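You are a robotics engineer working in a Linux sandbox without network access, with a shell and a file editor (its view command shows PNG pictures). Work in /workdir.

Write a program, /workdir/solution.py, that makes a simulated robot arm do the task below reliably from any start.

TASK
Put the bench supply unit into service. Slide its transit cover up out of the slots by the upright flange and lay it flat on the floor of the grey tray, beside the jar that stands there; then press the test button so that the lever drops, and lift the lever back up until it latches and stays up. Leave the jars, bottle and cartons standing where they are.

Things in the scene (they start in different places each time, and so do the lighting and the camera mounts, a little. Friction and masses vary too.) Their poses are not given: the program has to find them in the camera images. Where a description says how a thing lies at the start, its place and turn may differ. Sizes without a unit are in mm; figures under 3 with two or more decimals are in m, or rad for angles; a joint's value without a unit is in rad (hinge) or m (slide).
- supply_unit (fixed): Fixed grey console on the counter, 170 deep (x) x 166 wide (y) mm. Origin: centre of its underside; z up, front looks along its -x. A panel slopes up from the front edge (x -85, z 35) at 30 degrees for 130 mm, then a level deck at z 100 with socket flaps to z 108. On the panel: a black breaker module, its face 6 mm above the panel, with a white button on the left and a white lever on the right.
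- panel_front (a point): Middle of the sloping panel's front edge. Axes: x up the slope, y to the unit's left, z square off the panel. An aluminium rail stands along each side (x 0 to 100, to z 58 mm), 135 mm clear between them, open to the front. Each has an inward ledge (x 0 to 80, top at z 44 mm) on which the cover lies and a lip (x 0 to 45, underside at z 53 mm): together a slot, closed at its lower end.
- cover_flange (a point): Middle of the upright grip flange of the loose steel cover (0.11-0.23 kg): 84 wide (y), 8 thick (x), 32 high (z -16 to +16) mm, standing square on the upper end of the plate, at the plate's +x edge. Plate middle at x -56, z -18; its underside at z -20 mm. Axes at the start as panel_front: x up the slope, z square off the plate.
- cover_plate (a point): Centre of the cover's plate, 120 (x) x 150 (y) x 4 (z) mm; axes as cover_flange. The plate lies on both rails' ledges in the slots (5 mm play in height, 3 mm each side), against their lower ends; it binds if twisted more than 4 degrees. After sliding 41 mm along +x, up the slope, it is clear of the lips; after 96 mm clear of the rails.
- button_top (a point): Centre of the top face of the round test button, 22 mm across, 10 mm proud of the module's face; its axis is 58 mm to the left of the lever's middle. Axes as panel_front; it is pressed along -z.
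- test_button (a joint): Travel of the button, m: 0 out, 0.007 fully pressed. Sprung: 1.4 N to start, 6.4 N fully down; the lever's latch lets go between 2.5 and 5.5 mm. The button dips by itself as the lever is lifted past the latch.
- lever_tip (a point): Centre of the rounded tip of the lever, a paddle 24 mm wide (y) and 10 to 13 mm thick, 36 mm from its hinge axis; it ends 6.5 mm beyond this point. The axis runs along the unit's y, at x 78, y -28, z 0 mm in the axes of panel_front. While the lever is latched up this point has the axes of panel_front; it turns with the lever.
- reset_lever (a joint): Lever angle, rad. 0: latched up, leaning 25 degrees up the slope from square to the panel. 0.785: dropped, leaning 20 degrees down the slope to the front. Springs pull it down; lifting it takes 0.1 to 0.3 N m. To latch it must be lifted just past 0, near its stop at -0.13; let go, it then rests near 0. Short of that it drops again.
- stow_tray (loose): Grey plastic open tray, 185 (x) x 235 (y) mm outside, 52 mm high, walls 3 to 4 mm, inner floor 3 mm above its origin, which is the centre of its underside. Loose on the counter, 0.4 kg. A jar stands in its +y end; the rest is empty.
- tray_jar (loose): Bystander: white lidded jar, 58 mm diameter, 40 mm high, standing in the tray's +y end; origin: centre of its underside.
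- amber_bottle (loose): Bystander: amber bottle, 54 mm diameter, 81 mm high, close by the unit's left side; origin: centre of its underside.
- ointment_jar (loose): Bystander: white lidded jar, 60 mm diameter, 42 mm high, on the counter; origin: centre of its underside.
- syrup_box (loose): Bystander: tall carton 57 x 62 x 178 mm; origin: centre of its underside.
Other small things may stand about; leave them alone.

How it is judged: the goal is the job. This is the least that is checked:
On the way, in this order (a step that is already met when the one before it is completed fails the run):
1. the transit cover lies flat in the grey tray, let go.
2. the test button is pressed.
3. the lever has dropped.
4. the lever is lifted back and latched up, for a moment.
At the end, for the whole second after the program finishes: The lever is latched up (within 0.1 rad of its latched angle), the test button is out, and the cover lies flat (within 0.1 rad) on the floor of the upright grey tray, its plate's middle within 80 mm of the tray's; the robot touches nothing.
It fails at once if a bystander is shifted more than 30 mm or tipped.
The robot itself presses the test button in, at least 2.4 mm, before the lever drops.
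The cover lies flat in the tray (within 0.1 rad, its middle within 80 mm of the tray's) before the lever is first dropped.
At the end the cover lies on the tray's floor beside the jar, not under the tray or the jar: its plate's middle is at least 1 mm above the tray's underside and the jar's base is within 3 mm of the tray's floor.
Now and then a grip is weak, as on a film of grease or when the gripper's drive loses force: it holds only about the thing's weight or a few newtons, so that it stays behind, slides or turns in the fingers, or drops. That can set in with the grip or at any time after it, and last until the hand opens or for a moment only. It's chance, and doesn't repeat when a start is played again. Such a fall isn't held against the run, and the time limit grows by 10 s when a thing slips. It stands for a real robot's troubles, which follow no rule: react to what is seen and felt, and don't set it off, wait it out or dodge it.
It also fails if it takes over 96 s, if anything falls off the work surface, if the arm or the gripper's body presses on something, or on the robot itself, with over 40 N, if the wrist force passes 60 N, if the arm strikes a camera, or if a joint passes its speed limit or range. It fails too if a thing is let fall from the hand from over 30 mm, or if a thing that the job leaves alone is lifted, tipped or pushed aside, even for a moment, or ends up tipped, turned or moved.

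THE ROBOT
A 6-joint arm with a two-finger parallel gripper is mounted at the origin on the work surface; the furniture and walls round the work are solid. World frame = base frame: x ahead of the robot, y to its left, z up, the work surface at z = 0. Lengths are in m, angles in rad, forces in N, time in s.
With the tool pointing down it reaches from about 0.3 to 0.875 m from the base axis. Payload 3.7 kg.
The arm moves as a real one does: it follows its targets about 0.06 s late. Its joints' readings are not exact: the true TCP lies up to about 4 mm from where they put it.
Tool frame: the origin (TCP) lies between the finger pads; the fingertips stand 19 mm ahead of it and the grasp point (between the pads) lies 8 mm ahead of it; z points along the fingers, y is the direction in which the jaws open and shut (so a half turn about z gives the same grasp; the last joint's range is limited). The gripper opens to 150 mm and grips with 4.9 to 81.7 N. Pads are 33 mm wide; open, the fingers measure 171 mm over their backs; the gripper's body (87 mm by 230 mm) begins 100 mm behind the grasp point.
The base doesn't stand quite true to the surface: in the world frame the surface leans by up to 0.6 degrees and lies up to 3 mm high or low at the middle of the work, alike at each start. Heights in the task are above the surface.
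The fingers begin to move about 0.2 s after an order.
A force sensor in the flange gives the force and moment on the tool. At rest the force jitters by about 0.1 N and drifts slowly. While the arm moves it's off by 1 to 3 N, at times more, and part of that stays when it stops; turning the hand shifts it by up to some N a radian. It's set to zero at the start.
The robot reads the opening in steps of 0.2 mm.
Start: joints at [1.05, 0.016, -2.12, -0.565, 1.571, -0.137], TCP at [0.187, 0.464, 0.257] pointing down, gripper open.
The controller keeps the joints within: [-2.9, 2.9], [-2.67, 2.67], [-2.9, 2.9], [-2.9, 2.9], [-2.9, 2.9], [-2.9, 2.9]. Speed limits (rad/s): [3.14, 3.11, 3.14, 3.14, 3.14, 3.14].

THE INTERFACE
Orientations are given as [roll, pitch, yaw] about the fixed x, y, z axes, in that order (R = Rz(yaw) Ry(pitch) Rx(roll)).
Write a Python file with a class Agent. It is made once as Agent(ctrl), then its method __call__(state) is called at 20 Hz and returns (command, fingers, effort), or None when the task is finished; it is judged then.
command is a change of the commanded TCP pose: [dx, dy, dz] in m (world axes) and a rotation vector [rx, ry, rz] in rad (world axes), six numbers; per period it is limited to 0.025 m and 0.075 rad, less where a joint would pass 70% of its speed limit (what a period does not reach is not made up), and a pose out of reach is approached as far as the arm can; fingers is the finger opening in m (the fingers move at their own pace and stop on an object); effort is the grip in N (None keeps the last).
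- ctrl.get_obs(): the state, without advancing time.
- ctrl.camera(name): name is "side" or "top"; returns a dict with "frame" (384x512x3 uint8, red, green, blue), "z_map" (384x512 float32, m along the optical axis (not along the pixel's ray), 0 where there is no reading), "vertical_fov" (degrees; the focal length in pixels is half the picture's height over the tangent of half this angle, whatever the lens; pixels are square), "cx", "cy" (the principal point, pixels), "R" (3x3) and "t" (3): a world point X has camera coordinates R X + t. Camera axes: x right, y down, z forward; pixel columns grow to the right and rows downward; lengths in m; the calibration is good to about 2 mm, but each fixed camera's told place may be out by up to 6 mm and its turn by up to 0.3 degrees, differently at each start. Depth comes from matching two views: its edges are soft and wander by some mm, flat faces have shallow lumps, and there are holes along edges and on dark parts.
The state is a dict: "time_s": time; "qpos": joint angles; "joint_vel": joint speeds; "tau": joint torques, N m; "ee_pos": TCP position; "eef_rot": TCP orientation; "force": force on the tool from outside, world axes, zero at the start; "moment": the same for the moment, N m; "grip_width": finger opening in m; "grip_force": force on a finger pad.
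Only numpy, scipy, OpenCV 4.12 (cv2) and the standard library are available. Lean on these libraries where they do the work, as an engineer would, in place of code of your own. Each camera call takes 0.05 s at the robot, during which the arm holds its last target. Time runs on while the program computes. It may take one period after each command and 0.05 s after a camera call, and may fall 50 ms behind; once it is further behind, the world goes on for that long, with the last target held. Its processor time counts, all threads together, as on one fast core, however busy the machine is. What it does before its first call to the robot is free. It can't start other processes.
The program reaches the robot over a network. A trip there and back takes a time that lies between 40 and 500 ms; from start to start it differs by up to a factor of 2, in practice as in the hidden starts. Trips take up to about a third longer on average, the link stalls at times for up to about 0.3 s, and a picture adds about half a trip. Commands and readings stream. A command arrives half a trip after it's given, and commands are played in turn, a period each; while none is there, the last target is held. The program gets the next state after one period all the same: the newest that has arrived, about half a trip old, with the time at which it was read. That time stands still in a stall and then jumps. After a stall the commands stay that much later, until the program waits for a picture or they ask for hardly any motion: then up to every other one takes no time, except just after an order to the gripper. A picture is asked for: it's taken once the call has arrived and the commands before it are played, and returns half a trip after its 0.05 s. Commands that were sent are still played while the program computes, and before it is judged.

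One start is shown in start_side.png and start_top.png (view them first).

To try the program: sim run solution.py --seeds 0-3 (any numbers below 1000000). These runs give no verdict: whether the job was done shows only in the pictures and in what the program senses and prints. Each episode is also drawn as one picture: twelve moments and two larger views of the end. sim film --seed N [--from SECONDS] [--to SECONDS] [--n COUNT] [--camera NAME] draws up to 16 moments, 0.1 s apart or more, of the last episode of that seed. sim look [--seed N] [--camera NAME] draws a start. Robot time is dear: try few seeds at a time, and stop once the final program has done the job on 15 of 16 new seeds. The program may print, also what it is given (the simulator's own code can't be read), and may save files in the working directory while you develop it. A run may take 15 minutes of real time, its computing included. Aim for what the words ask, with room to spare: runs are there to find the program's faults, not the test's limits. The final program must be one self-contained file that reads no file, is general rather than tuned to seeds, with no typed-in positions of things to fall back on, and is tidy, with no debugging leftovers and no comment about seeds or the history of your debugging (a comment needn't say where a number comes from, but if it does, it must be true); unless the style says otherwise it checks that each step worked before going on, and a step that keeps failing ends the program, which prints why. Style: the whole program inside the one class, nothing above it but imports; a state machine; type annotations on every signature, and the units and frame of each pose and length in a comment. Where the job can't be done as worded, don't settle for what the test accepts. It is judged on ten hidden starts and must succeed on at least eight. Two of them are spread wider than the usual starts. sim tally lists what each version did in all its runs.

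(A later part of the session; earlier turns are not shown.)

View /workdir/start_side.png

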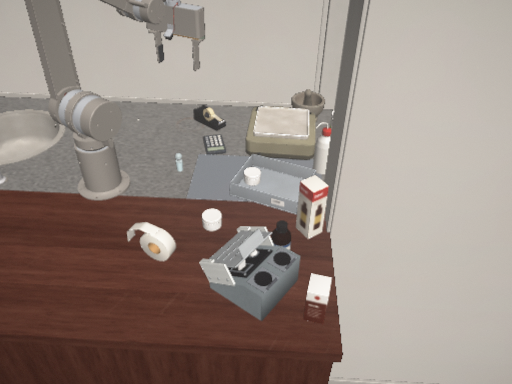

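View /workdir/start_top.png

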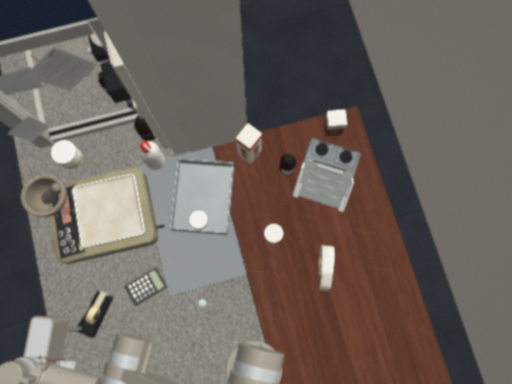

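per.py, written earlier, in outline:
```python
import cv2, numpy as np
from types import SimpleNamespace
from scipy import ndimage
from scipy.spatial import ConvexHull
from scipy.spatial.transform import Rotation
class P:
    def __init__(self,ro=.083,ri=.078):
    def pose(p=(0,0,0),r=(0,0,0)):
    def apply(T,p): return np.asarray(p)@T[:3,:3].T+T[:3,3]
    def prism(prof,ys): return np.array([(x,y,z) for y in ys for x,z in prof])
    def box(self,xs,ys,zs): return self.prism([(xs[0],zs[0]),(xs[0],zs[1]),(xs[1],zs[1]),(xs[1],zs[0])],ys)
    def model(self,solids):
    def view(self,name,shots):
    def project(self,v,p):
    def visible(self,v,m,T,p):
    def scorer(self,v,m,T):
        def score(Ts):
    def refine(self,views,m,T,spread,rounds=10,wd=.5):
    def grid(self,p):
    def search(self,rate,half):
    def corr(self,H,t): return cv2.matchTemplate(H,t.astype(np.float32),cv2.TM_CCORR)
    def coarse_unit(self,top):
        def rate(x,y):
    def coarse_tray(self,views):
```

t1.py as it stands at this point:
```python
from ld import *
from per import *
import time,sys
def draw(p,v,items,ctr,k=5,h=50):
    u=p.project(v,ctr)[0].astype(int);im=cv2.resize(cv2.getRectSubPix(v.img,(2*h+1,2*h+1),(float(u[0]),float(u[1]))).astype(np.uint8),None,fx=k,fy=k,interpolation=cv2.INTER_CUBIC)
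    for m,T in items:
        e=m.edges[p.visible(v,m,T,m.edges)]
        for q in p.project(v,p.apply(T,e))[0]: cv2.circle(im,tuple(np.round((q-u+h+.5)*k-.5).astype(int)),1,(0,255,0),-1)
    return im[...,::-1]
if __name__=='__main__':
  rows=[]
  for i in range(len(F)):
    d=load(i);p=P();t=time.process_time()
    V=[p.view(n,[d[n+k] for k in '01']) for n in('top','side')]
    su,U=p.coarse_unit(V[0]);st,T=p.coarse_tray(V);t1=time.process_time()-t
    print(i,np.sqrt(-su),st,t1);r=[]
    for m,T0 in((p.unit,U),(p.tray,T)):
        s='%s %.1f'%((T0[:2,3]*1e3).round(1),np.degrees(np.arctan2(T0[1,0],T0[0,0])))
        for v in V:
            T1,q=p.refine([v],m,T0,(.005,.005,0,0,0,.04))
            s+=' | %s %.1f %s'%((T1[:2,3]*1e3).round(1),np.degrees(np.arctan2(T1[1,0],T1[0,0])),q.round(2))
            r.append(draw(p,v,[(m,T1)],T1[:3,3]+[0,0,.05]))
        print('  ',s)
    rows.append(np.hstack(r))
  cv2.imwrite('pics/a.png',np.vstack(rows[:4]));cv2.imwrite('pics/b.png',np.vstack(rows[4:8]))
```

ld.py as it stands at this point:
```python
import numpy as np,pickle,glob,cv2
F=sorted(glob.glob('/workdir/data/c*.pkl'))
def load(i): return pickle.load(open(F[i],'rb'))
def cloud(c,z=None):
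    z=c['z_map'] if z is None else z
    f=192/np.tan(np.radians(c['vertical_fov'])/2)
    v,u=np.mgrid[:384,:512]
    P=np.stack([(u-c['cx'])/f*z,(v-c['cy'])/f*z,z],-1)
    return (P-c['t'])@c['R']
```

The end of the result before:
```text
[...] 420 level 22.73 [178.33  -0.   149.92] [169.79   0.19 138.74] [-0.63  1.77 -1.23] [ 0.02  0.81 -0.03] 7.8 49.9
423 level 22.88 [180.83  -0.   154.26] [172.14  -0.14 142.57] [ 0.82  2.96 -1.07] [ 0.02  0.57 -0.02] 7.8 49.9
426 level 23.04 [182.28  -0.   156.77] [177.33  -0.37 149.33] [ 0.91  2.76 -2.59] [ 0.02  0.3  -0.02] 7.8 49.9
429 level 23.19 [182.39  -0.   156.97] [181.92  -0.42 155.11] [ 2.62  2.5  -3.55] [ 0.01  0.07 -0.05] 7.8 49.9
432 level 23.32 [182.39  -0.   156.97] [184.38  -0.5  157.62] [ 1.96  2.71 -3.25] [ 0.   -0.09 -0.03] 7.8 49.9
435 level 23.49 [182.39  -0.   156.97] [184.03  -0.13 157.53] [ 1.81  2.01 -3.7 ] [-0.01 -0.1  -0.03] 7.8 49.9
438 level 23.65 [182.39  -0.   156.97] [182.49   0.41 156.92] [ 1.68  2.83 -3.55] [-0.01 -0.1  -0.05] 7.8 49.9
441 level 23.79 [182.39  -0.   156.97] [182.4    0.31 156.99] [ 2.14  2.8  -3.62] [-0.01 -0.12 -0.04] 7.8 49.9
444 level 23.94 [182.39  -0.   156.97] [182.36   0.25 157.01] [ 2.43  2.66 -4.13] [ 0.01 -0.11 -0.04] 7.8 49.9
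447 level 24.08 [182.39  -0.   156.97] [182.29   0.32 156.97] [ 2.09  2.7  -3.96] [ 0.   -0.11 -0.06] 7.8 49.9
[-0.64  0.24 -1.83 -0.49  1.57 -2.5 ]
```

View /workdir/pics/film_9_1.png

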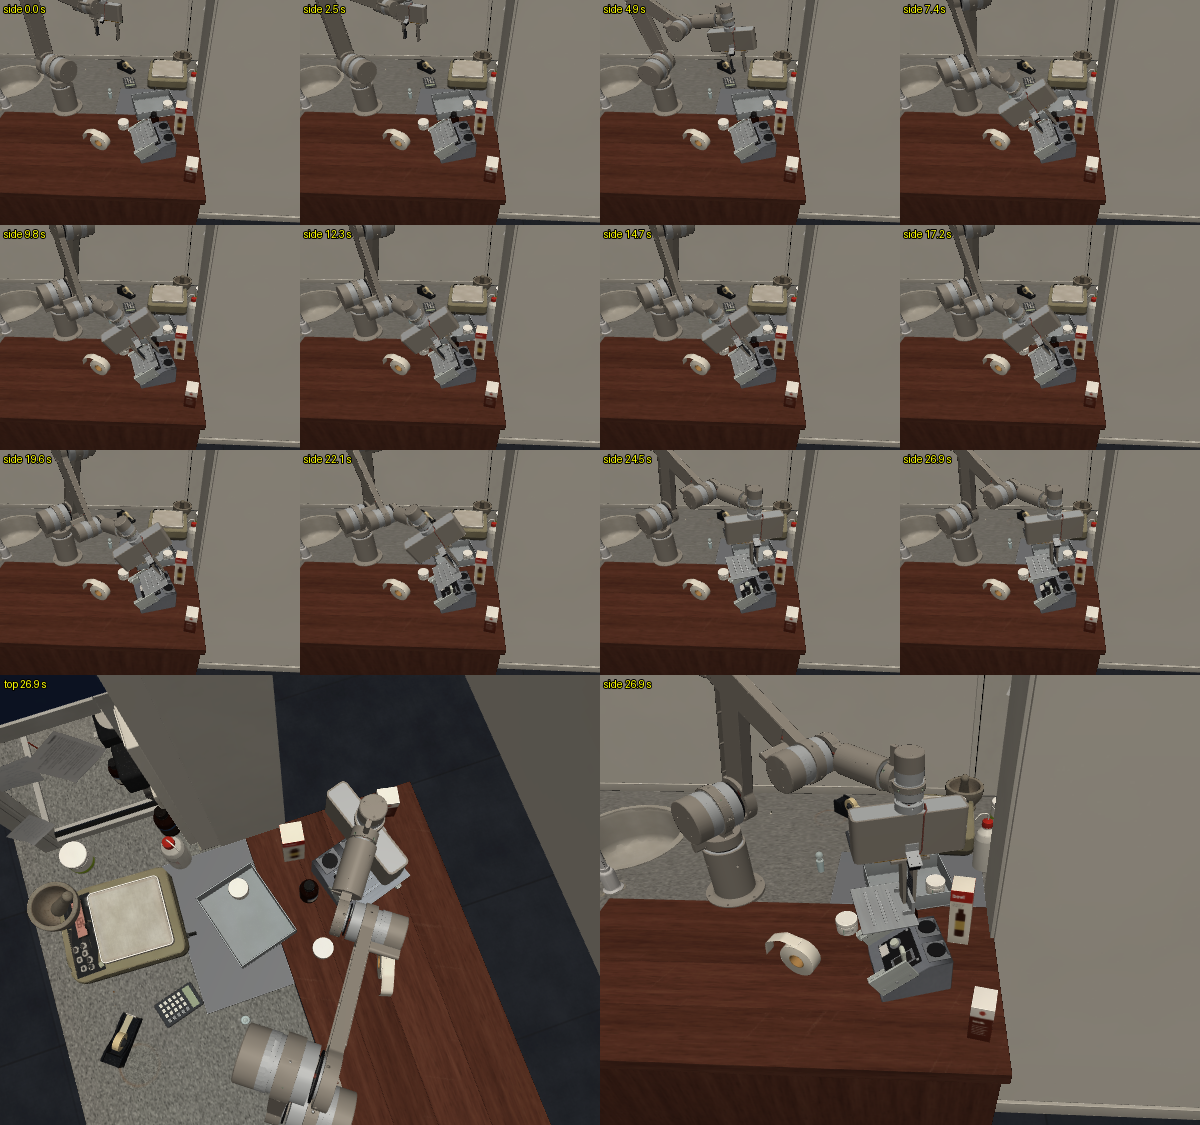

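```bash
cd /workdir; cat > t3.py <<'E'
import pickle,numpy as np,cv2
from per import *
from t1 import draw
from scipy.optimize import least_squares
log,Pn,pics,lev=pickle.load(open('data/e1.pkl','rb'))
p=P(.086);p.level=lev
V0=[p.view(n,pics[0][n]) for n in('top','side')];V=[p.view(n,pics[1][n]) for n in('top','side')]
U=p.coarse_unit(V0[0])[1];U=p.refine([V0[1]],p.unit,U,(.005,.005,0,0,0,.04))[0]
g=np.mgrid[130:0:-.25,85:-85:-.25].transpose(1,2,0)/1e3;o=[]
for z in(.016,.034):
    uv=p.project(V[1],p.apply(U@p.PANEL,np.dstack([g,np.full(g.shape[:2],z)])))[0]
    im=cv2.remap(V[1].img,uv,None,cv2.INTER_CUBIC).clip(0,255).astype(np.uint8)[...,::-1].copy()
    for x,y in((78,30),(93,-28)):cv2.circle(im,((85-y)*4,(130-x)*4),44,(0,255,0))
    o.append(im)
T=log[-1][2]@np.array([[0,1,0,0],[1,0,0,0],[0,0,-1,.009],[0,0,0,1.]]);T[2,3]-=.01
T1,q=p.refine([V[1]],p.cover,T,(.005,.005,.003,.03,.03,.03),14);print(T,T1,q)
o.append(cv2.resize(draw(p,V[1],[(p.cover,T1)],T1[:3,3],6),(520,520)))
cv2.imwrite('pics/a.png',np.hstack(o))
Q=np.array([s['qpos'] for _,s,_ in log[::4]]);X=np.array([s['ee_pos'] for _,s,_ in log[::4]])
def fk(q,a):
    T=p.pose((0,0,a[0]),(0,0,q[0]))@p.pose(r=(0,q[1],0))@p.pose((0,0,a[1]),(0,-q[2],0))@p.pose((0,a[2],a[3]),(0,q[3],0));W=T[:3,3]
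    T=T@p.pose((0,0,a[4]),(0,0,q[4]))@p.pose((0,-a[5],0));return T[:3,3],W
r=least_squares(lambda a:np.ravel([fk(q,a)[0] for q in Q]-X),[.2,.4,.07,.4,.15,.3]);print(r.x,abs(r.fun).max())
print(log[200][1]['qpos'],fk(log[200][1]['qpos'],r.x))
E
python3 t3.py
```

View /workdir/pics/a.png

```text
[[ 9.58449003e-01 -2.85263926e-01 -5.95656883e-17  5.20248970e-01]
 [ 2.85263926e-01  9.58449003e-01  2.09760657e-18 -3.03384367e-01]
 [ 1.00133656e-16  3.14326334e-17  1.00000000e+00  2.46133201e-01]
 [ 0.00000000e+00  0.00000000e+00  0.00000000e+00  1.00000000e+00]] [[ 0.96493489 -0.26236386 -0.0081159   0.52694274]
 [ 0.26246622  0.96479905  0.01656114 -0.30776234]
 [ 0.00348517 -0.01811057  0.99982992  0.24833717]
 [ 0.          0.          0.          1.        ]] [0.59226561 0.71265423]
[0.27463 0.41561 0.06821 0.32682 0.2126  0.25776] 9.909495446436267e-11
[-0.87849416  0.47630214 -2.32694614 -1.45306287  2.04868341 -2.68544818] (array([ 0.49902363, -0.30922674,  0.15887681]), array([ 0.24338427, -0.18665194,  0.33569003]))
```

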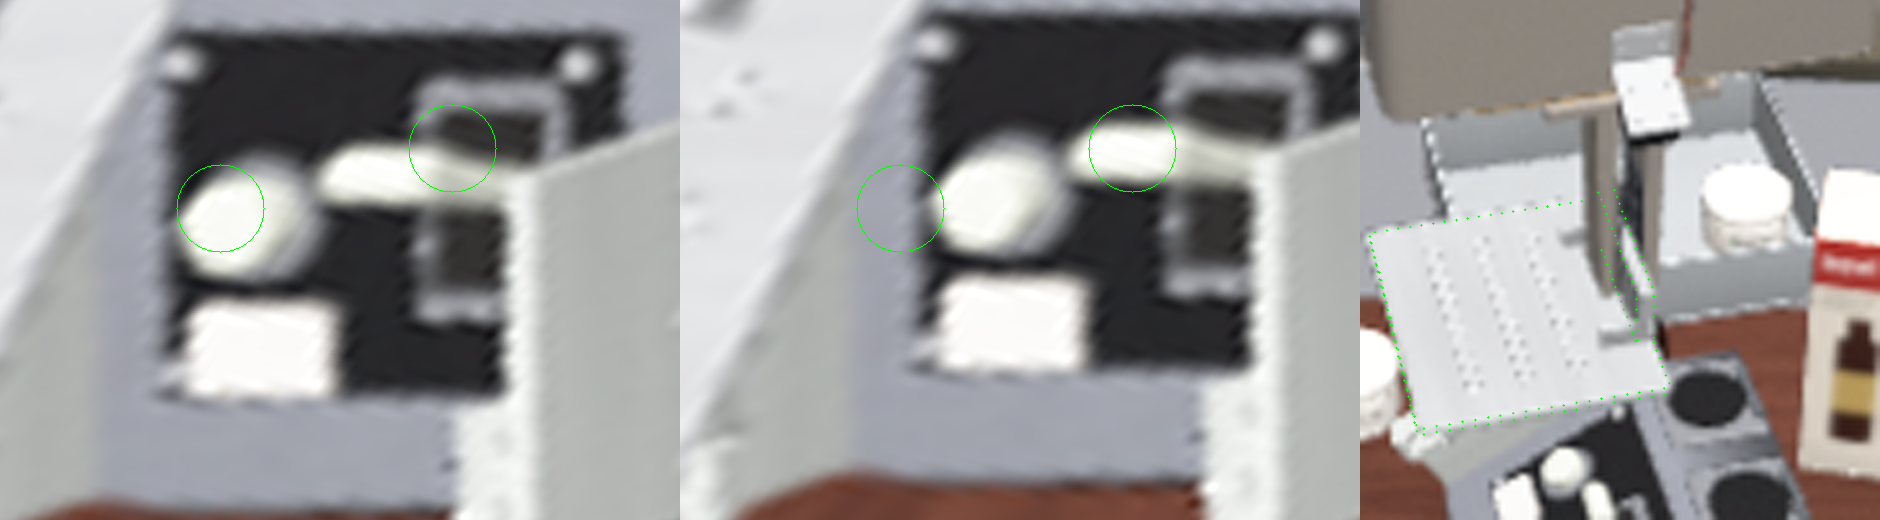

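```bash
cd /workdir; cat > solution.py <<'E'
from collections import Counter, deque
from types import SimpleNamespace
from typing import Any, Callable, Generator, Optional, Sequence

import cv2
import numpy as np
from scipy.spatial import ConvexHull
from scipy.spatial.transform import Rotation


class Agent:
    """Stows the supply unit's cover in the tray, trips the breaker and resets it.

    Lengths are in m, angles in rad, forces in N, times in s; a pose is a 4x4 matrix.
    Frames:
      base     the robot's world frame, used only to read the state and to send commands
      counter  base, levelled so that the counter is z = 0; poses are in it unless noted
      unit, panel, cover, tray, tool
               supply_unit, panel_front, cover_flange, stow_tray and the TCP of the task

    Each state is a generator that yields one TCP target per period and returns the next
    state's name, or None to end the program.
    """

    Motion = Generator[np.ndarray, None, Any]
    Path = Callable[[float], np.ndarray]

    PERIOD = 0.05
    CAMERAS = ("top", "side")
    MAX_VISITS = 5
    CELL = 0.004                           # m, cell of the height maps
    AREA = ((0.15, -0.75), (0.90, 0.65))   # m, counter frame: corners of the height maps

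    TIP = 0.019              # m, tool frame: fingertips along z
    FINGER = 0.0105          # m, thickness of a finger
    WRIST = 0.258            # m, tool frame: the fifth joint lies this far behind the TCP
    ARM_OFFSET = 0.068       # m, from the base axis to the plane the arm folds in
    SPIN_LIMIT = 2.75        # rad, planning limit of the last joint
    # m, tool frame: opposite corners of the gripper's body
    BODY = ((-0.050, -0.115, -0.200), (0.050, 0.115, -0.092))
    LIGHT_GRIP, FIRM_GRIP = 5.0, 30.0

    FLANGE = 0.008           # m, thickness of the flange
    PLATE_TOP = -0.016       # m, cover frame: z of the plate's upper face
    # m, cover frame: opposite corners of the plate
    PLATE = ((-0.116, -0.075, -0.020), (0.004, 0.075, -0.016))
    TIP_GAP = 0.005          # m, fingertips above the plate while the flange is held
    TRAY_FLOOR = 0.003       # m, tray frame: z of the floor
    TRAY_RIM = 0.052         # m, tray frame: z of the rim
    TRAY_END = -0.114        # m, tray frame: y of the inside of the empty end
    JAR_RADIUS = 0.029       # m
    BUTTON = (0.076, 0.030, 0.016)   # m, panel frame: middle of the button's top
    HINGE = (0.078, -0.028, 0.0)     # m, panel frame: middle of the lever's axis
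    POKE_LEAN = 0.2          # rad, from square to the panel towards upright, at the breaker

    def __init__(self, ctrl: Any) -> None:
        self.ctrl = ctrl
        self.rng = np.random.default_rng(0)
        self.panel_in_unit = self.pose((-0.085, 0, 0.035), (0, -np.pi / 6, 0))
        self.seat_in_unit = self.panel_in_unit @ self.pose((0.120, 0, 0.064))
        self.build_models()

        self.base = np.eye(4)                    # pose of the counter frame in the base frame
        self.mounts: dict[str, np.ndarray] = {}  # the counter frame in each camera's told world
        self.sent: Optional[np.ndarray] = None   # last TCP target, base frame
        self.forces: deque = deque(maxlen=4)     # latest forces on the tool, base frame
        self.opening, self.effort = 0.15, self.FIRM_GRIP
        self.calibrated = False
        self.visits: Counter = Counter()
        self.trouble = ""
        self.state: Optional[str] = "survey"
        self.routine = self.survey()

    # ------------------------------------------------------------------ state machine

    def __call__(self, state: dict) -> Optional[tuple[np.ndarray, float, float]]:
        self.obs = state
        self.read = np.eye(4)  # measured TCP pose, base frame
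        self.read[:3, :3] = Rotation.from_euler("xyz", state["eef_rot"]).as_matrix()
        self.read[:3, 3] = state["ee_pos"]
        self.forces.append(np.array(state["force"]))
        if self.sent is None:
            self.sent = self.read.copy()
        while self.state is not None:
            try:
                goal = self.base @ next(self.routine)
            except StopIteration as ended:
                self.enter(ended.value)
                continue
            command, self.sent = self.difference(self.sent, goal), goal
            return command, self.opening, self.effort
        return None

    def enter(self, name: Optional[str]) -> None:
        self.visits[name] += 1
        if self.visits[name] > self.MAX_VISITS:
            name = self.give_up(f"'{name}' keeps failing: {self.trouble}")
        self.state = name
        if name is not None:
            self.routine = getattr(self, name)()

    def retry(self, name: str, why: str) -> str:
        self.trouble = why
        print(f"{self.obs['time_s']:.1f} s: {why}; going to '{name}'")
        return name

    def give_up(self, why: str) -> None:
        print(f"{self.obs['time_s']:.1f} s: giving up, {why}")

    # ------------------------------------------------------------------ states

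    def survey(self) -> Motion:
        """Find the counter, the unit, the tray and its jar, and make the cameras agree."""
        yield self.target
        self.mounts.clear()
        shots = self.shoot(2)
        views = self.develop(shots)
        planar = (0.005, 0.005, 0, 0, 0, 0.04)
        units, trays = (
            [self.refine([view], model, guess, planar) for view in views]
            for model, guess in ((self.unit_model, self.spot_unit(views[0])),
                                 (self.tray_model, self.spot_tray(views))))
        gaps = [(top[0] - side[0])[:3, 3] for top, side in (units, trays)]
        if min(fit[1] for fit in units + trays) < 0.4 or np.abs(gaps).max() > 0.03:
            return self.retry("survey", "the unit or the tray was not recognised")

        half = np.mean(gaps, axis=0) / 2
        levels = np.mean(list(self.mounts.values()), axis=0)
        self.base = self.pose(levels[:3, 3], Rotation.from_matrix(levels[:3, :3]).as_rotvec())
        for name, sign in zip(self.CAMERAS, (1, -1)):
            self.mounts[name] = self.mounts[name] @ self.pose(sign * half)
        self.before = views = self.develop(shots)
        fine = (0.002, 0.002, 0, 0, 0, 0.01)
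        self.unit, self.tray = (
            self.refine(views, model, self.pose(half) @ fits[1][0], fine)[0]
            for model, fits in ((self.unit_model, units), (self.tray_model, trays)))
        self.panel = self.unit @ self.panel_in_unit
        self.jar = self.spot_jar(views[0])  # m, tray frame: x, y of the jar's axis
        if self.jar is None:
            return self.retry("survey", "no jar was seen in the tray")
        self.obstacles = self.map_obstacles(views)
        self.home = self.target
        self.cover = self.unit @ self.seat_in_unit
        return "reach_flange"

    def reach_flange(self) -> Motion:
        """Straddle the flange and feel for the plate with a fingertip."""
        self.hold = self.choose_hold()  # tool pose in the cover frame
        if self.hold is None:
            return self.give_up("there is no room for the hand at the cover's flange")
        self.opening, self.effort = 0.056, self.LIGHT_GRIP
        hover = self.grip_pose(-0.009, 0.045)
        yield from self.travel(self.raised(hover, 0.07))
        yield from self.move(hover, 0.2)
        yield from self.arrive(self.grip_pose(-0.009, 0.004), 0.08)
        touch = yield from self.feel(-self.cover[:3, 2], 0.022, 3.0, 0.004, 0.0015)
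        if touch is None:
            return self.retry("find_cover", "the plate was not where it was seen")
        height = self.within(self.cover, touch)[2] - self.TIP
        self.correct((0, 0, height - self.PLATE_TOP))
        yield from self.move(self.grip_pose(-0.009, 0), 0.04)
        return "grip_flange"

    def grip_flange(self) -> Motion:
        """Gauge the flange with the finger behind it, centre on it and grip."""
        yield from self.set_fingers(0.0, self.LIGHT_GRIP)
        face = self.within(self.cover, self.tcp[:3, 3])[0] + self.width / 2
        if self.width < self.FLANGE / 2:
            return self.retry("find_cover", "the fingers closed on nothing")
        self.correct((face - self.FLANGE / 2, 0, 0))
        self.calibrated = True
        yield from self.arrive(self.grip_pose(0, 0), 0.03)
        yield from self.set_fingers(0.0, self.FIRM_GRIP)
        if not self.holding():
            return self.retry("find_cover", "the flange is not squarely between the fingers")
        return "withdraw"

    def withdraw(self) -> Motion:
        """Slide the cover out from under the lips, if it is there, and lift it clear."""
        seat = self.unit @ self.seat_in_unit
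        offset = self.within(seat, self.cover[:3, 3])
        rest = self.force
        lost = lambda: not self.holding()
        blocked = lambda: lost() or np.linalg.norm(self.force - rest) > 20
        if np.abs(offset[1:]).max() < 0.009 and abs(offset[0]) < 0.05:
            slide = 0.053 - offset[0]
            waypoints = [(self.grip_pose(0.001, 0.002), 0.02), (self.grip_pose(slide, 0.002), 0.035),
                         (self.grip_pose(slide, 0.035), 0.06)]
        else:
            waypoints = [(self.raised(self.target, 0.03), 0.04)]
        for goal, speed in waypoints:
            if not (yield from self.move(goal, speed, blocked)):
                return self.retry("find_cover", "the cover stuck or slipped while being drawn out")
        return "carry"

    def carry(self) -> Motion:
        """Level the cover and bring it above its place in the tray."""
        lost = lambda: not self.holding()
        plan = self.plan_carry()
        if plan is None:
            return self.give_up("there is no clear way to the tray")
        self.berth, paths = plan  # berth: the cover's pose at rest in the tray
        for path, speed in paths:
            if not (yield from self.follow(path, speed, lost)):
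                return self.retry("find_cover", "the cover slipped out on the way")
        yield from self.settle()
        return "align"

    def align(self) -> Motion:
        """Measure how the cover sits in the hand, just above the tray."""
        views = self.develop(self.shoot(2, ("side",)))
        expected = self.tcp @ np.linalg.inv(self.hold)
        seen, score = self.refine(views, self.cover_model, expected,
                                  (0.004, 0.004, 0.002, 0.02, 0.02, 0.01))
        print("align", (self.difference(expected, seen) * 1e3).round(1), score)
        if not self.holding():
            return self.retry("find_cover", "the cover slipped out above the tray")
        self.hold = np.linalg.inv(seen) @ self.tcp
        return "lower"
        yield

    def lower(self) -> Motion:
        """Set the cover down, free edge first, where the grip gives a little on contact."""
        nose_down = self.pose(turn=(0, -0.04, 0))
        over = lambda height: self.raised(self.berth @ nose_down, height) @ self.hold
        lost = lambda: not self.holding()
        yield from self.move(over(self.TRAY_RIM + 0.012), 0.05)
        yield from self.move(over(0.013), 0.05, lost)
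        yield from self.settle()
        touch = yield from self.feel(np.array([0, 0, -1.0]), 0.022, 1.5, 0.007, 0.003)
        print("floor", None if touch is None else touch[2] - over(0)[2, 3])
        yield from self.set_fingers(self.FLANGE + 0.010, self.FIRM_GRIP)
        yield from self.move(self.raised(self.target, 0.06), 0.08)
        return "check_cover"

    def check_cover(self) -> Motion:
        """From above the unit, see that the cover lies flat in the tray."""
        yield from self.move(self.raised(self.target, 0.28 - self.target[2, 3]), 0.25)
        self.opening = 0.0
        yield from self.travel(self.raised(self.poke_pose(self.BUTTON), 0.16))
        views = self.develop(self.shoot(2))
        seen, score = self.refine(views, self.cover_model, self.berth,
                                  (0.004, 0.004, 0.002, 0.02, 0.02, 0.02))
        print("stowed", (self.difference(self.berth, seen) * 1e3).round(1), score)
        return "press_button"

    def press_button(self) -> Motion:
        """Feel for the button's top and press it nearly home."""
        inward = -self.panel[:3, 2]
        above = lambda height: self.poke_pose(np.add(self.BUTTON, (0, 0, height)))
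        yield from self.move(above(0.05), 0.2)
        yield from self.arrive(above(0.006), 0.08)
        rest = self.force
        touch = yield from self.feel(inward, 0.012, 1.0, 0.007, 0.003)
        if touch is None:
            return self.retry("press_button", "the button was not felt")
        top = self.within(above(0), touch) @ above(0)[:3, :3].T @ -inward
        yield from self.move(above(top - 0.0066), 0.012)
        yield from self.settle()
        print("button", top, (self.tcp[:3, 3] - touch) @ inward, (rest - self.force) @ inward)
        yield from self.move(above(0.035), 0.08)
        return "lift_lever"

    def lift_lever(self) -> Motion:
        """Push the dropped lever up the slope until it meets its stop."""
        uphill = self.panel[:3, 0]
        at = lambda x, z: self.poke_pose(np.add(self.HINGE, (x, 0, z)))
        yield from self.move(at(-0.034, 0.051), 0.12)
        yield from self.arrive(at(-0.034, 0.022), 0.06)
        rest = self.force
        yield from self.arrive(at(-0.003, 0.022), 0.02)
        print("lever", (rest - self.force) @ uphill)
        touch = yield from self.feel(uphill, 0.022, 14.0, 0.005, 0.007)
        print("stop", None if touch is None else self.within(self.panel, touch) - self.within(self.panel, at(0, .022)[:3, 3]))
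        yield from self.arrive(at(-0.012, 0.022), 0.03)
        print("after", (rest - self.force) @ uphill)
        yield from self.move(at(-0.012, 0.06), 0.1)
        return "check_lever"

    def check_lever(self) -> Motion:
        yield from self.move(self.raised(self.target, 0.28 - self.target[2, 3]), 0.25)
        yield from self.travel(self.home)
        views = self.develop(self.shoot(2))
        return None

    def find_cover(self) -> Motion:
        yield from self.wait(1.0)
        self.shoot(2)
        yield from self.set_fingers(0.03, self.FIRM_GRIP)
        yield from self.move(self.raised(self.target, 0.3 - self.target[2, 3]), 0.25)
        yield from self.travel(self.home)
        self.shoot(2)
        return None

    # ------------------------------------------------------------------ planning

    def grip_pose(self, along: float, above: float) -> np.ndarray:
        """TCP pose that holds the flange, shifted along the cover's x and z (m)."""
        return self.cover @ self.pose((along, 0, above)) @ self.hold

    def poke_pose(self, point: Sequence[float]) -> np.ndarray:
        """TCP pose with the shut fingertips' uphill edge at a point (m, panel frame)."""
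        edge = self.panel @ self.pose(point, (0, self.POKE_LEAN, 0))
        options = [edge @ self.pose((-self.FINGER, 0, self.TIP)) @ turn for turn in self.jaw_turns()]
        return min(options, key=lambda option: abs(self.spin(option)))

    def jaw_turns(self) -> list[np.ndarray]:
        """The two tool orientations that point along a frame's -z, jaws along its x."""
        return [self.pose(turn=np.pi * np.array([1, sign, 0]) / np.sqrt(2)) for sign in (1, -1)]

    def berths(self) -> list[np.ndarray]:
        """Cover poses midway between the jar and the tray's end: flange to the jar, or from it."""
        middle = (self.jar[1] - self.JAR_RADIUS + self.TRAY_END) / 2
        behind = self.FLANGE / 2 + self.FINGER + 0.003
        shift = (-self.PLATE[0][0] - behind) / 2
        return [self.tray @ self.pose((0, middle + sign * shift, self.TRAY_FLOOR - self.PLATE[0][2]),
                                      (0, 0, sign * np.pi / 2)) for sign in (1, -1)]

    def berth_cost(self, berth: np.ndarray, hold: np.ndarray, start: np.ndarray) -> float:
        """Rates a berth by the room round the hand and the wrist's turn from the start pose."""
        goal = berth @ hold
        room = self.clearance([goal], self.BODY)
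        if abs(self.spin(goal)) > self.SPIN_LIMIT or room < 0.005:
            return np.inf
        return abs(self.spin(goal) - self.spin(start)) + 200 * max(0.0, 0.04 - room)

    def choose_hold(self) -> Optional[np.ndarray]:
        """Of the two grips on the flange, the one that also suits the tray best."""
        costs = []
        holds = [self.pose((0, 0, self.PLATE_TOP + self.TIP_GAP + self.TIP)) @ turn
                 for turn in self.jaw_turns()]
        for hold in holds:
            grip = self.cover @ hold
            usable = abs(self.spin(grip)) < self.SPIN_LIMIT and self.clearance([grip], self.BODY) > 0.005
            costs.append(min(self.berth_cost(b, hold, grip) for b in self.berths()) if usable else np.inf)
        return holds[int(np.argmin(costs))] if np.isfinite(min(costs)) else None

    def plan_carry(self) -> Optional[tuple[np.ndarray, list[tuple[Path, float]]]]:
        """The berth and the lowest clear way to above it, as paths with their speeds (m/s)."""
        berth = min(self.berths(), key=lambda b: self.berth_cost(b, self.hold, self.target))
        if not np.isfinite(self.berth_cost(berth, self.hold, self.target)):
            return None
        to_cover = np.linalg.inv(self.hold)
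        now = self.target @ to_cover
        level = self.pose(now[:3, 3], (0, 0, np.arctan2(now[1, 0], now[0, 0])))
        level = level @ self.pose((-0.02, 0, 0))
        best_room, best = 0.005, None
        for height in (0.19, 0.23, 0.27):  # m, of the flange's middle
            start = self.raised(level, max(height - level[2, 3], 0.0)) @ self.hold
            end = self.raised(berth, height - berth[2, 3]) @ self.hold
            for tuck in (0.0, 0.04, 0.08):
                swing = self.arc(start, end, tuck)
                poses = [swing(u) for u in np.linspace(0, 1, 16)]
                room = min(self.clearance(poses, self.BODY),
                           self.clearance([p @ to_cover for p in poses], self.PLATE))
                if best_room < 0.025 and room > best_room:
                    hover = self.raised(berth, self.TRAY_RIM + 0.02) @ self.hold
                    best_room, best = room, [(self.line(self.target, start), 0.12), (swing, 0.3),
                                             (self.line(end, hover), 0.15)]
        print("carry room", best_room)
        return None if best is None else (berth, best)

    def clearance(self, poses: Sequence[np.ndarray], corners: Sequence[Sequence[float]]) -> float:
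        """Least gap (m) from a box at these poses to the obstacles, ignoring stray points."""
        low, high = np.array(corners)
        gaps = []
        for pose in poses:
            points = self.within(pose, self.obstacles)
            gaps.append(np.partition(np.maximum(low - points, points - high).max(axis=1), 3)[3])
        return float(min(gaps))

    def wrist_frame(self, pose: np.ndarray) -> np.ndarray:
        """Tool orientation that points as this TCP pose does, with the last joint at zero."""
        pointing = pose[:3, 2]
        x, y, _ = pose[:3, 3] - self.WRIST * pointing
        heading = np.arctan2(y, x) - np.arcsin(self.ARM_OFFSET / np.hypot(x, y))
        outward = np.cross(pointing, (-np.sin(heading), np.cos(heading), 0))
        outward /= np.linalg.norm(outward)
        return np.column_stack([outward, np.cross(pointing, outward), pointing])

    def spin(self, pose: np.ndarray) -> float:
        """The last joint's angle at a TCP pose."""
        x_axis = self.wrist_frame(pose).T @ pose[:3, 0]
        return float(np.arctan2(x_axis[1], x_axis[0]))

    def line(self, start: np.ndarray, end: np.ndarray) -> Path:
        change = self.difference(start, end)
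        return lambda u: self.displaced(start, u * change)

    def arc(self, start: np.ndarray, end: np.ndarray, tuck: float = 0.0) -> Path:
        """A swing about the base, drawn in by tuck (m) midway, that keeps the wrist in range."""
        def describe(pose: np.ndarray) -> np.ndarray:
            x, y, z = pose[:3, 3]
            return np.array([np.hypot(x, y), np.arctan2(y, x), z, self.spin(pose), *pose[:3, 2]])

        first, last = describe(start), describe(end)

        def path(u: float) -> np.ndarray:
            radius, bearing, z, spin, *pointing = first + u * (last - first)
            radius -= 4 * u * (1 - u) * tuck
            pose = self.pose((radius * np.cos(bearing), radius * np.sin(bearing), z))
            pose[:3, 2] = pointing / np.linalg.norm(pointing)
            pose[:3, :3] = self.wrist_frame(pose)
            return pose @ self.pose(turn=(0, 0, spin))
        return path

    # ------------------------------------------------------------------ motion and touch

    @property
    def tcp(self) -> np.ndarray:
        return np.linalg.inv(self.base) @ self.read

    @property
    def target(self) -> np.ndarray:
        return np.linalg.inv(self.base) @ self.sent

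    @property
    def force(self) -> np.ndarray:
        return np.mean(self.forces, axis=0)

    @property
    def width(self) -> float:
        return self.obs["grip_width"]

    def holding(self) -> bool:
        return 0.005 < self.width < 0.013

    def correct(self, offset: Sequence[float]) -> None:
        """Take in that touch found the cover at an offset (m, cover frame) from where it was seen.

        The first grip measures the cameras' error against the arm, which holds for the whole scene.
        """
        shift = self.pose(self.cover[:3, :3] @ offset)
        print("correct", np.round(offset, 4))
        if self.calibrated:
            self.cover = shift @ self.cover
        else:
            self.base = self.base @ shift

    def follow(self, path: Path, speed: float, abort: Optional[Callable[[], bool]] = None) -> Motion:
        """Run along a path at up to speed (m/s) with eased ends; returns False if aborted."""
        poses = [path(u) for u in np.linspace(0, 1, 9)]
        steps = np.array([self.difference(a, b) for a, b in zip(poses, poses[1:])])
        cruise = max(8 * np.linalg.norm(steps[:, :3], axis=1).max() / speed,
                     8 * np.linalg.norm(steps[:, 3:], axis=1).max() / 1.3,
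                     abs(self.spin(poses[-1]) - self.spin(poses[0])) / 1.6)
        ticks = int(np.ceil(cruise / self.PERIOD + 1e-6))
        ramp = int(min(ticks, 4 + 14 * speed))
        progress = np.cumsum(np.convolve(np.ones(ticks), np.ones(ramp)))
        for u in progress / progress[-1]:
            if abort is not None and abort():
                return False
            yield path(u)
        return True

    def move(self, goal: np.ndarray, speed: float, abort: Optional[Callable[[], bool]] = None) -> Motion:
        return (yield from self.follow(self.line(self.target, goal), speed, abort))

    def travel(self, goal: np.ndarray) -> Motion:
        """Swing to a pose in free air; makes up for any motion the controller cut short."""
        yield from self.follow(self.arc(self.target, goal), 0.42)
        yield from self.settle()
        if np.abs(self.difference(self.tcp, goal)).max() > 0.006:
            print("resync", self.difference(self.tcp, goal))
            self.sent = self.read.copy()
            yield from self.arrive(goal, 0.15)

    def arrive(self, goal: np.ndarray, speed: float) -> Motion:
        yield from self.move(goal, speed)
        yield from self.settle()

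    def wait(self, duration: float) -> Motion:
        """Hold the target until the readings are this much (s) newer."""
        until = self.obs["time_s"] + duration
        while self.obs["time_s"] < until:
            yield self.target

    def settle(self) -> Motion:
        """Hold the target until the readings show the arm at rest."""
        since = self.obs["time_s"]
        recent: deque = deque(maxlen=4)
        while self.obs["time_s"] < since + 2.0:
            yield from self.wait(0.03)
            recent.append(self.tcp[:3, 3])
            still = len(recent) == 4 and np.ptp(recent, axis=0).max() < 0.0004
            there = np.linalg.norm(recent[-1] - self.target[:3, 3]) < 0.0012
            if still and (there or self.obs["time_s"] > since + 0.8):
                return

    def set_fingers(self, opening: float, effort: float) -> Motion:
        """Order the fingers and wait until they have stopped, at the opening or on something."""
        self.opening, self.effort = opening, effort
        since = self.obs["time_s"]
        recent: deque = deque(maxlen=3)
        while self.obs["time_s"] < since + 1.5:
            yield from self.wait(0.03)
            recent.append(self.width)
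            pressing = opening < self.width and abs(self.obs["grip_force"] - effort) < 0.2 * effort
            if len(recent) == 3 and np.ptp(recent) < 0.0003 and (pressing or abs(self.width - opening) < 0.001):
                return

    def feel(self, direction: np.ndarray, reach: float, force: float, speed: float, lead: float) -> Motion:
        """Creep up to reach (m) until resisted by force; returns the TCP position then, or None.

        The target never runs more than lead (m) ahead of the readings, which bounds the
        contact force however late they come.
        """
        start, origin, rest = self.target, self.tcp[:3, 3], self.force
        gone, spare_ticks = 0.0, 16
        while spare_ticks:
            if (rest - self.forces[-1]) @ direction > force:
                return self.tcp[:3, 3]
            allowed = min(reach, (self.tcp[:3, 3] - origin) @ direction + lead)
            spare_ticks = 16 if allowed > gone + 1e-5 else spare_ticks - 1
            gone = max(gone, min(gone + speed * self.PERIOD, allowed))
            yield self.pose(gone * direction) @ start
        return None

    # ------------------------------------------------------------------ vision

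    def shoot(self, count: int, names: Sequence[str] = CAMERAS) -> dict[str, list[dict]]:
        return {name: [self.ctrl.camera(name) for _ in range(count)] for name in names}

    def develop(self, shots: dict[str, list[dict]]) -> list[SimpleNamespace]:
        """Average each camera's shots into a view with a point cloud and edge strengths."""
        views = []
        for name, series in shots.items():
            first = series[0]
            depths = np.array([shot["z_map"] for shot in series])
            depth = (depths.sum(axis=0) / np.maximum((depths > 0).sum(axis=0), 1)).astype(np.float32)
            image = np.mean([shot["frame"] for shot in series], axis=0).astype(np.float32)
            focal = depth.shape[0] / 2 / np.tan(np.radians(first["vertical_fov"]) / 2)
            rows, cols = np.indices(depth.shape)
            points = np.dstack([(cols - first["cx"]) / focal * depth,
                                (rows - first["cy"]) / focal * depth, depth])
            told = np.eye(4)
            told[:3, :3], told[:3, 3] = first["R"], first["t"]
            if name not in self.mounts:
                self.mounts[name] = self.fit_counter(self.within(told, points[depth > 0]))
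            camera = np.linalg.inv(told @ self.mounts[name])
            gx, gy = (cv2.Sobel(np.sqrt(image), cv2.CV_32F, order, 1 - order, scale=1 / 8) for order in (1, 0))
            views.append(SimpleNamespace(
                name=name, camera=camera, focal=focal, centre=np.array([first["cx"], first["cy"]]),
                depth=depth, image=image, cloud=self.apply(camera, points),
                tensor=np.dstack([(a * b).mean(axis=2) for a, b in ((gx, gx), (gx, gy), (gy, gy))])))
        return views

    def fit_counter(self, points: np.ndarray) -> np.ndarray:
        """Pose of the counter's plane among points in a camera's told world frame."""
        points = points[(np.abs(points[:, 2]) < 0.03) & (points[:, 0] > 0.2)
                        & (np.hypot(points[:, 0], points[:, 1]) < 0.8)]
        design = np.column_stack([points[:, :2], np.ones(len(points))])
        flat = np.ones(len(points), bool)
        for tolerance in (0.012, 0.008, 0.005, 0.005, 0.005):
            plane = np.linalg.lstsq(design[flat], points[flat, 2], rcond=None)[0]
            flat = np.abs(design @ plane - points[:, 2]) < tolerance
        return self.pose((0, 0, plane[2]), (plane[1], -plane[0], 0))

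    def height_map(self, views: Sequence[SimpleNamespace]) -> np.ndarray:
        """Highest point (m) in each cell of AREA; -1 where nothing was seen."""
        low, high = np.array(self.AREA)
        shape = np.round((high - low) / self.CELL).astype(int)
        points = np.vstack([view.cloud[view.depth > 0] for view in views])
        cells = np.round((points[:, :2] - low) / self.CELL).astype(int)
        inside = ((cells >= 0) & (cells < shape)).all(axis=1)
        heights = np.full(shape, -1, np.float32)
        np.maximum.at(heights, tuple(cells[inside].T), points[inside, 2])
        return np.where(heights > -1, heights, cv2.dilate(heights, np.ones((3, 3))))

    def map_obstacles(self, views: Sequence[SimpleNamespace]) -> np.ndarray:
        """Points on whatever stands in reach, thinned to 8 mm, without the seated cover."""
        points = np.vstack([view.cloud[view.depth > 0] for view in views])
        radius = np.hypot(points[:, 0], points[:, 1])
        points = points[(points[:, 2] > 0.06) & (points[:, 2] < 0.5) & (radius > 0.3) & (radius < 1.0)
                        & (np.abs(points[:, 1]) < 2 * points[:, 0])]
        local = self.within(self.unit, points)
        points = points[(np.abs(local[:, 0] + 0.015) > 0.115) | (np.abs(local[:, 1]) > 0.1)]
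        return np.vstack([np.unique(np.round(points / 0.008), axis=0) * 0.008,
                          self.apply(self.unit, self.bare_model.edges)])

    def sweep(self, rate: Callable[[np.ndarray, np.ndarray], np.ndarray], half: int) -> np.ndarray:
        """Best pose on the counter for a template; rate maps its own x, y (m) to a score map."""
        axis = np.arange(-half, half + 1) * self.CELL
        x, y = np.meshgrid(axis, axis, indexing="ij")
        best_score, best = -np.inf, np.eye(4)
        for yaw in np.radians(np.arange(0, 360, 5)):
            scores = rate(np.cos(yaw) * x + np.sin(yaw) * y, np.cos(yaw) * y - np.sin(yaw) * x)
            cell = np.unravel_index(scores.argmax(), scores.shape)
            if scores[cell] > best_score:
                place = np.add(self.AREA[0], np.add(cell, half) * self.CELL)
                best_score, best = scores[cell], self.pose((*place, 0), (0, 0, yaw))
        return best

    @staticmethod
    def correlate(image: np.ndarray, template: np.ndarray) -> np.ndarray:
        return cv2.matchTemplate(image.astype(np.float32), template.astype(np.float32), cv2.TM_CCORR)

    def spot_unit(self, top: SimpleNamespace) -> np.ndarray:
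        """Rough pose of the unit, from the heights of its sloping cover and level deck."""
        heights = self.height_map([top]).clip(0, 0.2)

        def rate(x: np.ndarray, y: np.ndarray) -> np.ndarray:
            on = (np.abs(y) < 0.080) & (x > -0.108) & (x < 0.082)
            shape = np.where(x < 0, 0.139 + x * np.tan(np.pi / 6), 0.103) * on
            return (2 * self.correlate(heights, shape) - self.correlate(heights ** 2, on)
                    - (shape ** 2).sum()) / on.sum()
        return self.sweep(rate, 35)

    def spot_tray(self, views: Sequence[SimpleNamespace]) -> np.ndarray:
        """Rough pose of the tray: a low rim round an empty floor, with a jar in the +y end."""
        heights = self.height_map(views)
        raised = heights > 0.014
        low = raised & (heights < 0.065)

        def rate(x: np.ndarray, y: np.ndarray) -> np.ndarray:
            outside = np.maximum(np.abs(x) - 0.091, np.abs(y) - 0.116)
            rim, floor = np.abs(outside) < 0.005, (outside < -0.02) & (y < 0.035)
            jar = np.hypot(x, y - 0.08) < 0.025
            return (self.correlate(low, rim / rim.sum() + 0.3 * jar / jar.sum())
                    - self.correlate(raised, floor / floor.sum()))
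        return self.sweep(rate, 39)

    def spot_jar(self, top: SimpleNamespace) -> Optional[np.ndarray]:
        """x, y (m, tray frame) of the jar: a bright disc at the height of its lid."""
        grid = np.mgrid[-0.080:0.080:0.001, 0.0:0.125:0.001].transpose(1, 2, 0)
        lid = self.apply(self.tray, np.dstack([grid, np.full(grid.shape[:2], 0.043)]))
        pixels = self.project(top, lid)[0]
        bright = cv2.remap(top.image.min(axis=2), pixels, None, cv2.INTER_LINEAR)
        height = cv2.remap(top.cloud[..., 2].astype(np.float32), pixels, None, cv2.INTER_NEAREST)
        radius = np.hypot(*np.mgrid[-34:35, -34:35]) / 1000
        disc = radius < self.JAR_RADIUS
        ring = ~disc & (radius < 0.034)
        contrast = cv2.filter2D(bright, -1, disc / disc.sum() - ring / ring.sum())
        contrast[cv2.filter2D(np.float32((height > 0.025) & (height < 0.06)), -1, disc / disc.sum()) < 0.5] = 0
        cell = np.unravel_index(contrast.argmax(), contrast.shape)
        return grid[cell] if contrast[cell] > 0 else None

    def project(self, view: SimpleNamespace, points: np.ndarray) -> tuple[np.ndarray, np.ndarray]:
        """Pixels and depths (m) of points in the counter frame."""
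        local = self.within(view.camera, points)
        return (local[..., :2] / local[..., 2:] * view.focal + view.centre).astype(np.float32), local[..., 2]

    def visible(self, view: SimpleNamespace, model: SimpleNamespace, pose: np.ndarray,
                points: np.ndarray) -> np.ndarray:
        """Which points (m, model frame) are hidden neither by the model nor by something nearer."""
        rays = self.within(pose, view.camera[:3, 3]) - points
        clear = np.ones(len(points), bool)
        for planes in model.hulls:
            slope = rays @ planes[:, :3].T
            crossing = -(points @ planes[:, :3].T + planes[:, 3] + 2e-4) / np.where(slope == 0, 1e-12, slope)
            clear &= np.where(slope < 0, crossing, 0).max(axis=1) >= np.where(slope >= 0, crossing, np.inf).min(axis=1)
        pixels, depth = self.project(view, self.apply(pose, points))
        measured = cv2.remap(view.depth, pixels[None], None, cv2.INTER_NEAREST)[0]
        return clear & ((measured == 0) | (measured > depth - 0.05))

    def scorer(self, view: SimpleNamespace, model: SimpleNamespace,
               pose: np.ndarray) -> Callable[[np.ndarray], np.ndarray]:
        """A function that rates poses near this one, 0 to 1, on colour edges and depth."""
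        shown = self.visible(view, model, pose, model.edges)
        edges, faces = model.edges[shown], model.faces[self.visible(view, model, pose, model.faces)]
        if min(len(edges), len(faces)) < 10:
            return lambda poses: np.zeros(len(poses))
        tangent = (self.project(view, self.apply(pose, edges + 0.001 * model.directions[shown]))[0]
                   - self.project(view, self.apply(pose, edges))[0])
        tx, ty = (tangent / (np.linalg.norm(tangent, axis=1, keepdims=True) + 1e-9)).T
        across = np.column_stack([ty * ty, -2 * tx * ty, tx * tx])
        points, count = np.vstack([edges, faces]), len(edges)

        def score(poses: np.ndarray) -> np.ndarray:
            pixels, depth = self.project(view, points @ poses[:, :3, :3].transpose(0, 2, 1) + poses[:, None, :3, 3])
            tensor = cv2.remap(view.tensor, pixels[:, :count], None, cv2.INTER_LINEAR)
            strength = np.sqrt((tensor * across).sum(axis=2).clip(0))
            miss = cv2.remap(view.depth, pixels[:, count:], None, cv2.INTER_NEAREST) - depth[:, count:]
            return (0.75 * (strength / (strength + 0.6)).mean(axis=1)
                    + 0.25 * (1 / (1 + (miss / 0.01) ** 2)).mean(axis=1))
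        return score

    def refine(self, views: Sequence[SimpleNamespace], model: SimpleNamespace, pose: np.ndarray,
               spread: Sequence[float], rounds: int = 12) -> tuple[np.ndarray, float]:
        """Cross-entropy search for a model's pose; spread is in x, y, z (m) and about them (rad)."""
        spread = np.array(spread, float)
        for index in range(rounds):
            if index % 3 == 0:
                scorers = [self.scorer(view, model, pose) for view in views]
            changes = self.rng.normal(size=(140, 6)) * spread
            changes[0] = 0
            poses = np.tile(pose, (len(changes), 1, 1))
            poses[:, :3, :3] = Rotation.from_rotvec(changes[:, 3:]).as_matrix() @ pose[:3, :3]
            poses[:, :3, 3] += changes[:, :3]
            scores = np.mean([score(poses) for score in scorers], axis=0)
            elite = np.argsort(-scores)[:12]
            pose, spread = poses[elite[0]], (spread + changes[elite].std(axis=0)) / 2
        return pose, float(scores[elite[0]])

    # ------------------------------------------------------------------ models and geometry

    def build_models(self) -> None:
        """Convex pieces (m) of the cover, the unit and the tray, each in its own frame."""
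        cover = [self.box(*zip(*self.PLATE)), self.box((-0.004, 0.004), (-0.042, 0.042), (-0.016, 0.016))]
        unit = [self.prism([(-0.085, 0), (-0.085, 0.035), (0.0276, 0.1), (0.085, 0.1), (0.085, 0)], (-0.083, 0.083))]
        tray = [self.box((-0.089, 0.089), (-0.114, 0.114), (0, self.TRAY_FLOOR))]
        for side in (-1, 1):
            rail = self.box((0, 0.100), (side * 0.078, side * 0.086), (0, 0.058))
            lip = self.box((0, 0.045), (side * 0.0675, side * 0.086), (0.053, 0.058))
            unit += [self.apply(self.panel_in_unit, piece) for piece in (rail, lip)]
            tray += [self.box((side * 0.089, side * 0.0925), (-0.1175, 0.1175), (0, self.TRAY_RIM)),
                     self.box((-0.0925, 0.0925), (side * 0.114, side * 0.1175), (0, self.TRAY_RIM))]
        self.cover_model, self.bare_model, self.tray_model = map(self.model, (cover, unit, tray))
        self.unit_model = self.model(unit + [self.apply(self.seat_in_unit, piece) for piece in cover])

    def model(self, prisms: Sequence[np.ndarray]) -> SimpleNamespace:
        """Sample points along the edges and over the faces of prisms, and their bounding planes."""
        edges, directions, faces, hulls = [], [], [], []
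        for corners in prisms:
            hull, n = ConvexHull(corners), len(corners) // 2
            hulls.append(np.unique(hull.equations.round(6), axis=0))
            for i in range(n):
                for a, b in ((i, (i + 1) % n), (n + i, n + (i + 1) % n), (i, n + i)):
                    span = corners[b] - corners[a]
                    count = int(np.linalg.norm(span) / 0.006)
                    if count >= 2:
                        edges.append(corners[a] + np.outer((np.arange(count) + 0.5) / count, span))
                        directions.append(np.tile(span / np.linalg.norm(span), (count, 1)))
            for triangle in corners[hull.simplices]:
                area = np.linalg.norm(np.cross(*(triangle[1:] - triangle[0]))) / 2
                faces.append(self.rng.dirichlet((1, 1, 1), round(area / 1e-4)) @ triangle)
        return SimpleNamespace(edges=np.vstack(edges), directions=np.vstack(directions),
                               faces=np.vstack(faces), hulls=hulls)

    @staticmethod
    def prism(profile: Sequence[tuple[float, float]], ys: Sequence[float]) -> np.ndarray:
        return np.array([(x, y, z) for y in ys for x, z in profile])

    def box(self, xs: Sequence[float], ys: Sequence[float], zs: Sequence[float]) -> np.ndarray:
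        return self.prism([(xs[0], zs[0]), (xs[0], zs[1]), (xs[1], zs[1]), (xs[1], zs[0])], ys)

    @staticmethod
    def pose(place: Sequence[float] = (0, 0, 0), turn: Sequence[float] = (0, 0, 0)) -> np.ndarray:
        """Pose from a position (m) and a rotation vector (rad)."""
        pose = np.eye(4)
        pose[:3, :3], pose[:3, 3] = Rotation.from_rotvec(turn).as_matrix(), place
        return pose

    @staticmethod
    def apply(pose: np.ndarray, points: np.ndarray) -> np.ndarray:
        """Points of a pose's own frame, in the frame the pose is given in."""
        return points @ pose[:3, :3].T + pose[:3, 3]

    @staticmethod
    def within(pose: np.ndarray, points: np.ndarray) -> np.ndarray:
        """Points of the frame a pose is given in, in the pose's own frame."""
        return (points - pose[:3, 3]) @ pose[:3, :3]

    @staticmethod
    def difference(start: np.ndarray, end: np.ndarray) -> np.ndarray:
        """Shift (m) and rotation vector (rad) from one pose to another, in their frame's axes."""
        turn = Rotation.from_matrix(end[:3, :3] @ start[:3, :3].T).as_rotvec()
        return np.concatenate([end[:3, 3] - start[:3, 3], turn])

    def displaced(self, pose: np.ndarray, change: np.ndarray) -> np.ndarray:
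        """The inverse of difference."""
        moved = self.pose(pose[:3, 3] + change[:3], change[3:])
        moved[:3, :3] = moved[:3, :3] @ pose[:3, :3]
        return moved

    def raised(self, pose: np.ndarray, height: float) -> np.ndarray:
        return self.pose((0, 0, height)) @ pose
E
cat > wrap.txt <<'E'


import pickle, time
_Base = Agent
class Agent(_Base):
    def __init__(s, ctrl):
        s.log=[];s.pics=[];s.tag='%d'%(time.time_ns()//1000%10**8);s.times=[]
        _Base.__init__(s,ctrl)
    def shoot(s,*a,**k):
        r=_Base.shoot(s,*a,**k);s.pics.append((s.state,r,s.tcp,getattr(s,'hold',None)));return r
    def enter(s,n):
        s.times.append('%s %.1f'%(n,s.obs['time_s']));_Base.enter(s,n)
    def __call__(s,st):
        r=_Base.__call__(s,st)
        s.log.append((s.state,st,s.target,s.tcp))
        if r is None:
            print('TAG',s.tag,', '.join(s.times))
            q=np.array([l[1]['qpos'] for l in s.log]);print('qmax',abs(q).max(0).round(2),'jar',s.jar,'unit',s.unit[:2,3].round(3),'tray',s.tray[:2,3].round(3))
            pickle.dump(dict(log=s.log,pics=s.pics,**{k:getattr(s,k,None) for k in 'mounts base unit tray jar panel berth cover hold obstacles'.split()}),open('/workdir/data/r%s.pkl'%s.tag,'wb'))
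        return r
E
cat > dev.sh <<'E'
cat solution.py wrap.txt > dev.py; sim run dev.py --seeds $1
E
python3 - <<'E'
from solution import Agent
import pickle,numpy as np
a=Agent(None);log=pickle.load(open('data/e1.pkl','rb'))[0]
for k in(0,60,200,440):print(a.spin(log[k][2]),log[k][1]['qpos'][5])
from ld import *
class C:
    def __init__(s,d):s.d=d;s.k=0
    def camera(s,n):s.k+=1;return s.d[n+str(s.k%2)]
import time
for i in range(8):
    d=load(i);a=Agent(C(d));t=time.process_time();a(d['st']);a(d['st']);print(a.state,a.jar,len(a.obstacles),time.process_time()-t,a.spin(a.cover@a.hold),[round(a.berth_cost(b,a.hold,a.cover@a.hold),2) for b in a.berths()])
E
```

```text
-0.1377016746776442 -0.13679275956141204
-1.7499033578960497 -1.3710522770709943
-2.688349582579083 -2.6854481807033874
-2.5011692966624626 -2.5017565010120437
reach_flange [0.021 0.078] 11833 2.558624924 -2.6536002937804755 [0.73, 3.79]
reach_flange [0.011 0.079] 11616 2.928856408 -0.7740042632227483 [3.33, 0.07]
reach_flange [-0.035  0.08 ] 12767 2.31227874 -1.1059954889965167 [1.6, 3.76]
reach_flange [0.009 0.081] 12108 2.0117526549999987 -2.069167949066989 [4.01, 2.04]
reach_flange [0.038 0.08 ] 12313 2.1053463279999995 -1.3346537108530183 [0.51, 4.07]
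reach_flange [-0.002  0.081] 12366 2.134828165 0.8100600037422374 [0.69, inf]
reach_flange [0.038 0.084] 12493 2.073076119999998 -1.8677487052541 [inf, 1.61]
reach_flange [-0.005  0.083] 12401 2.022877562999998 0.982715393659903 [3.76, inf]
```

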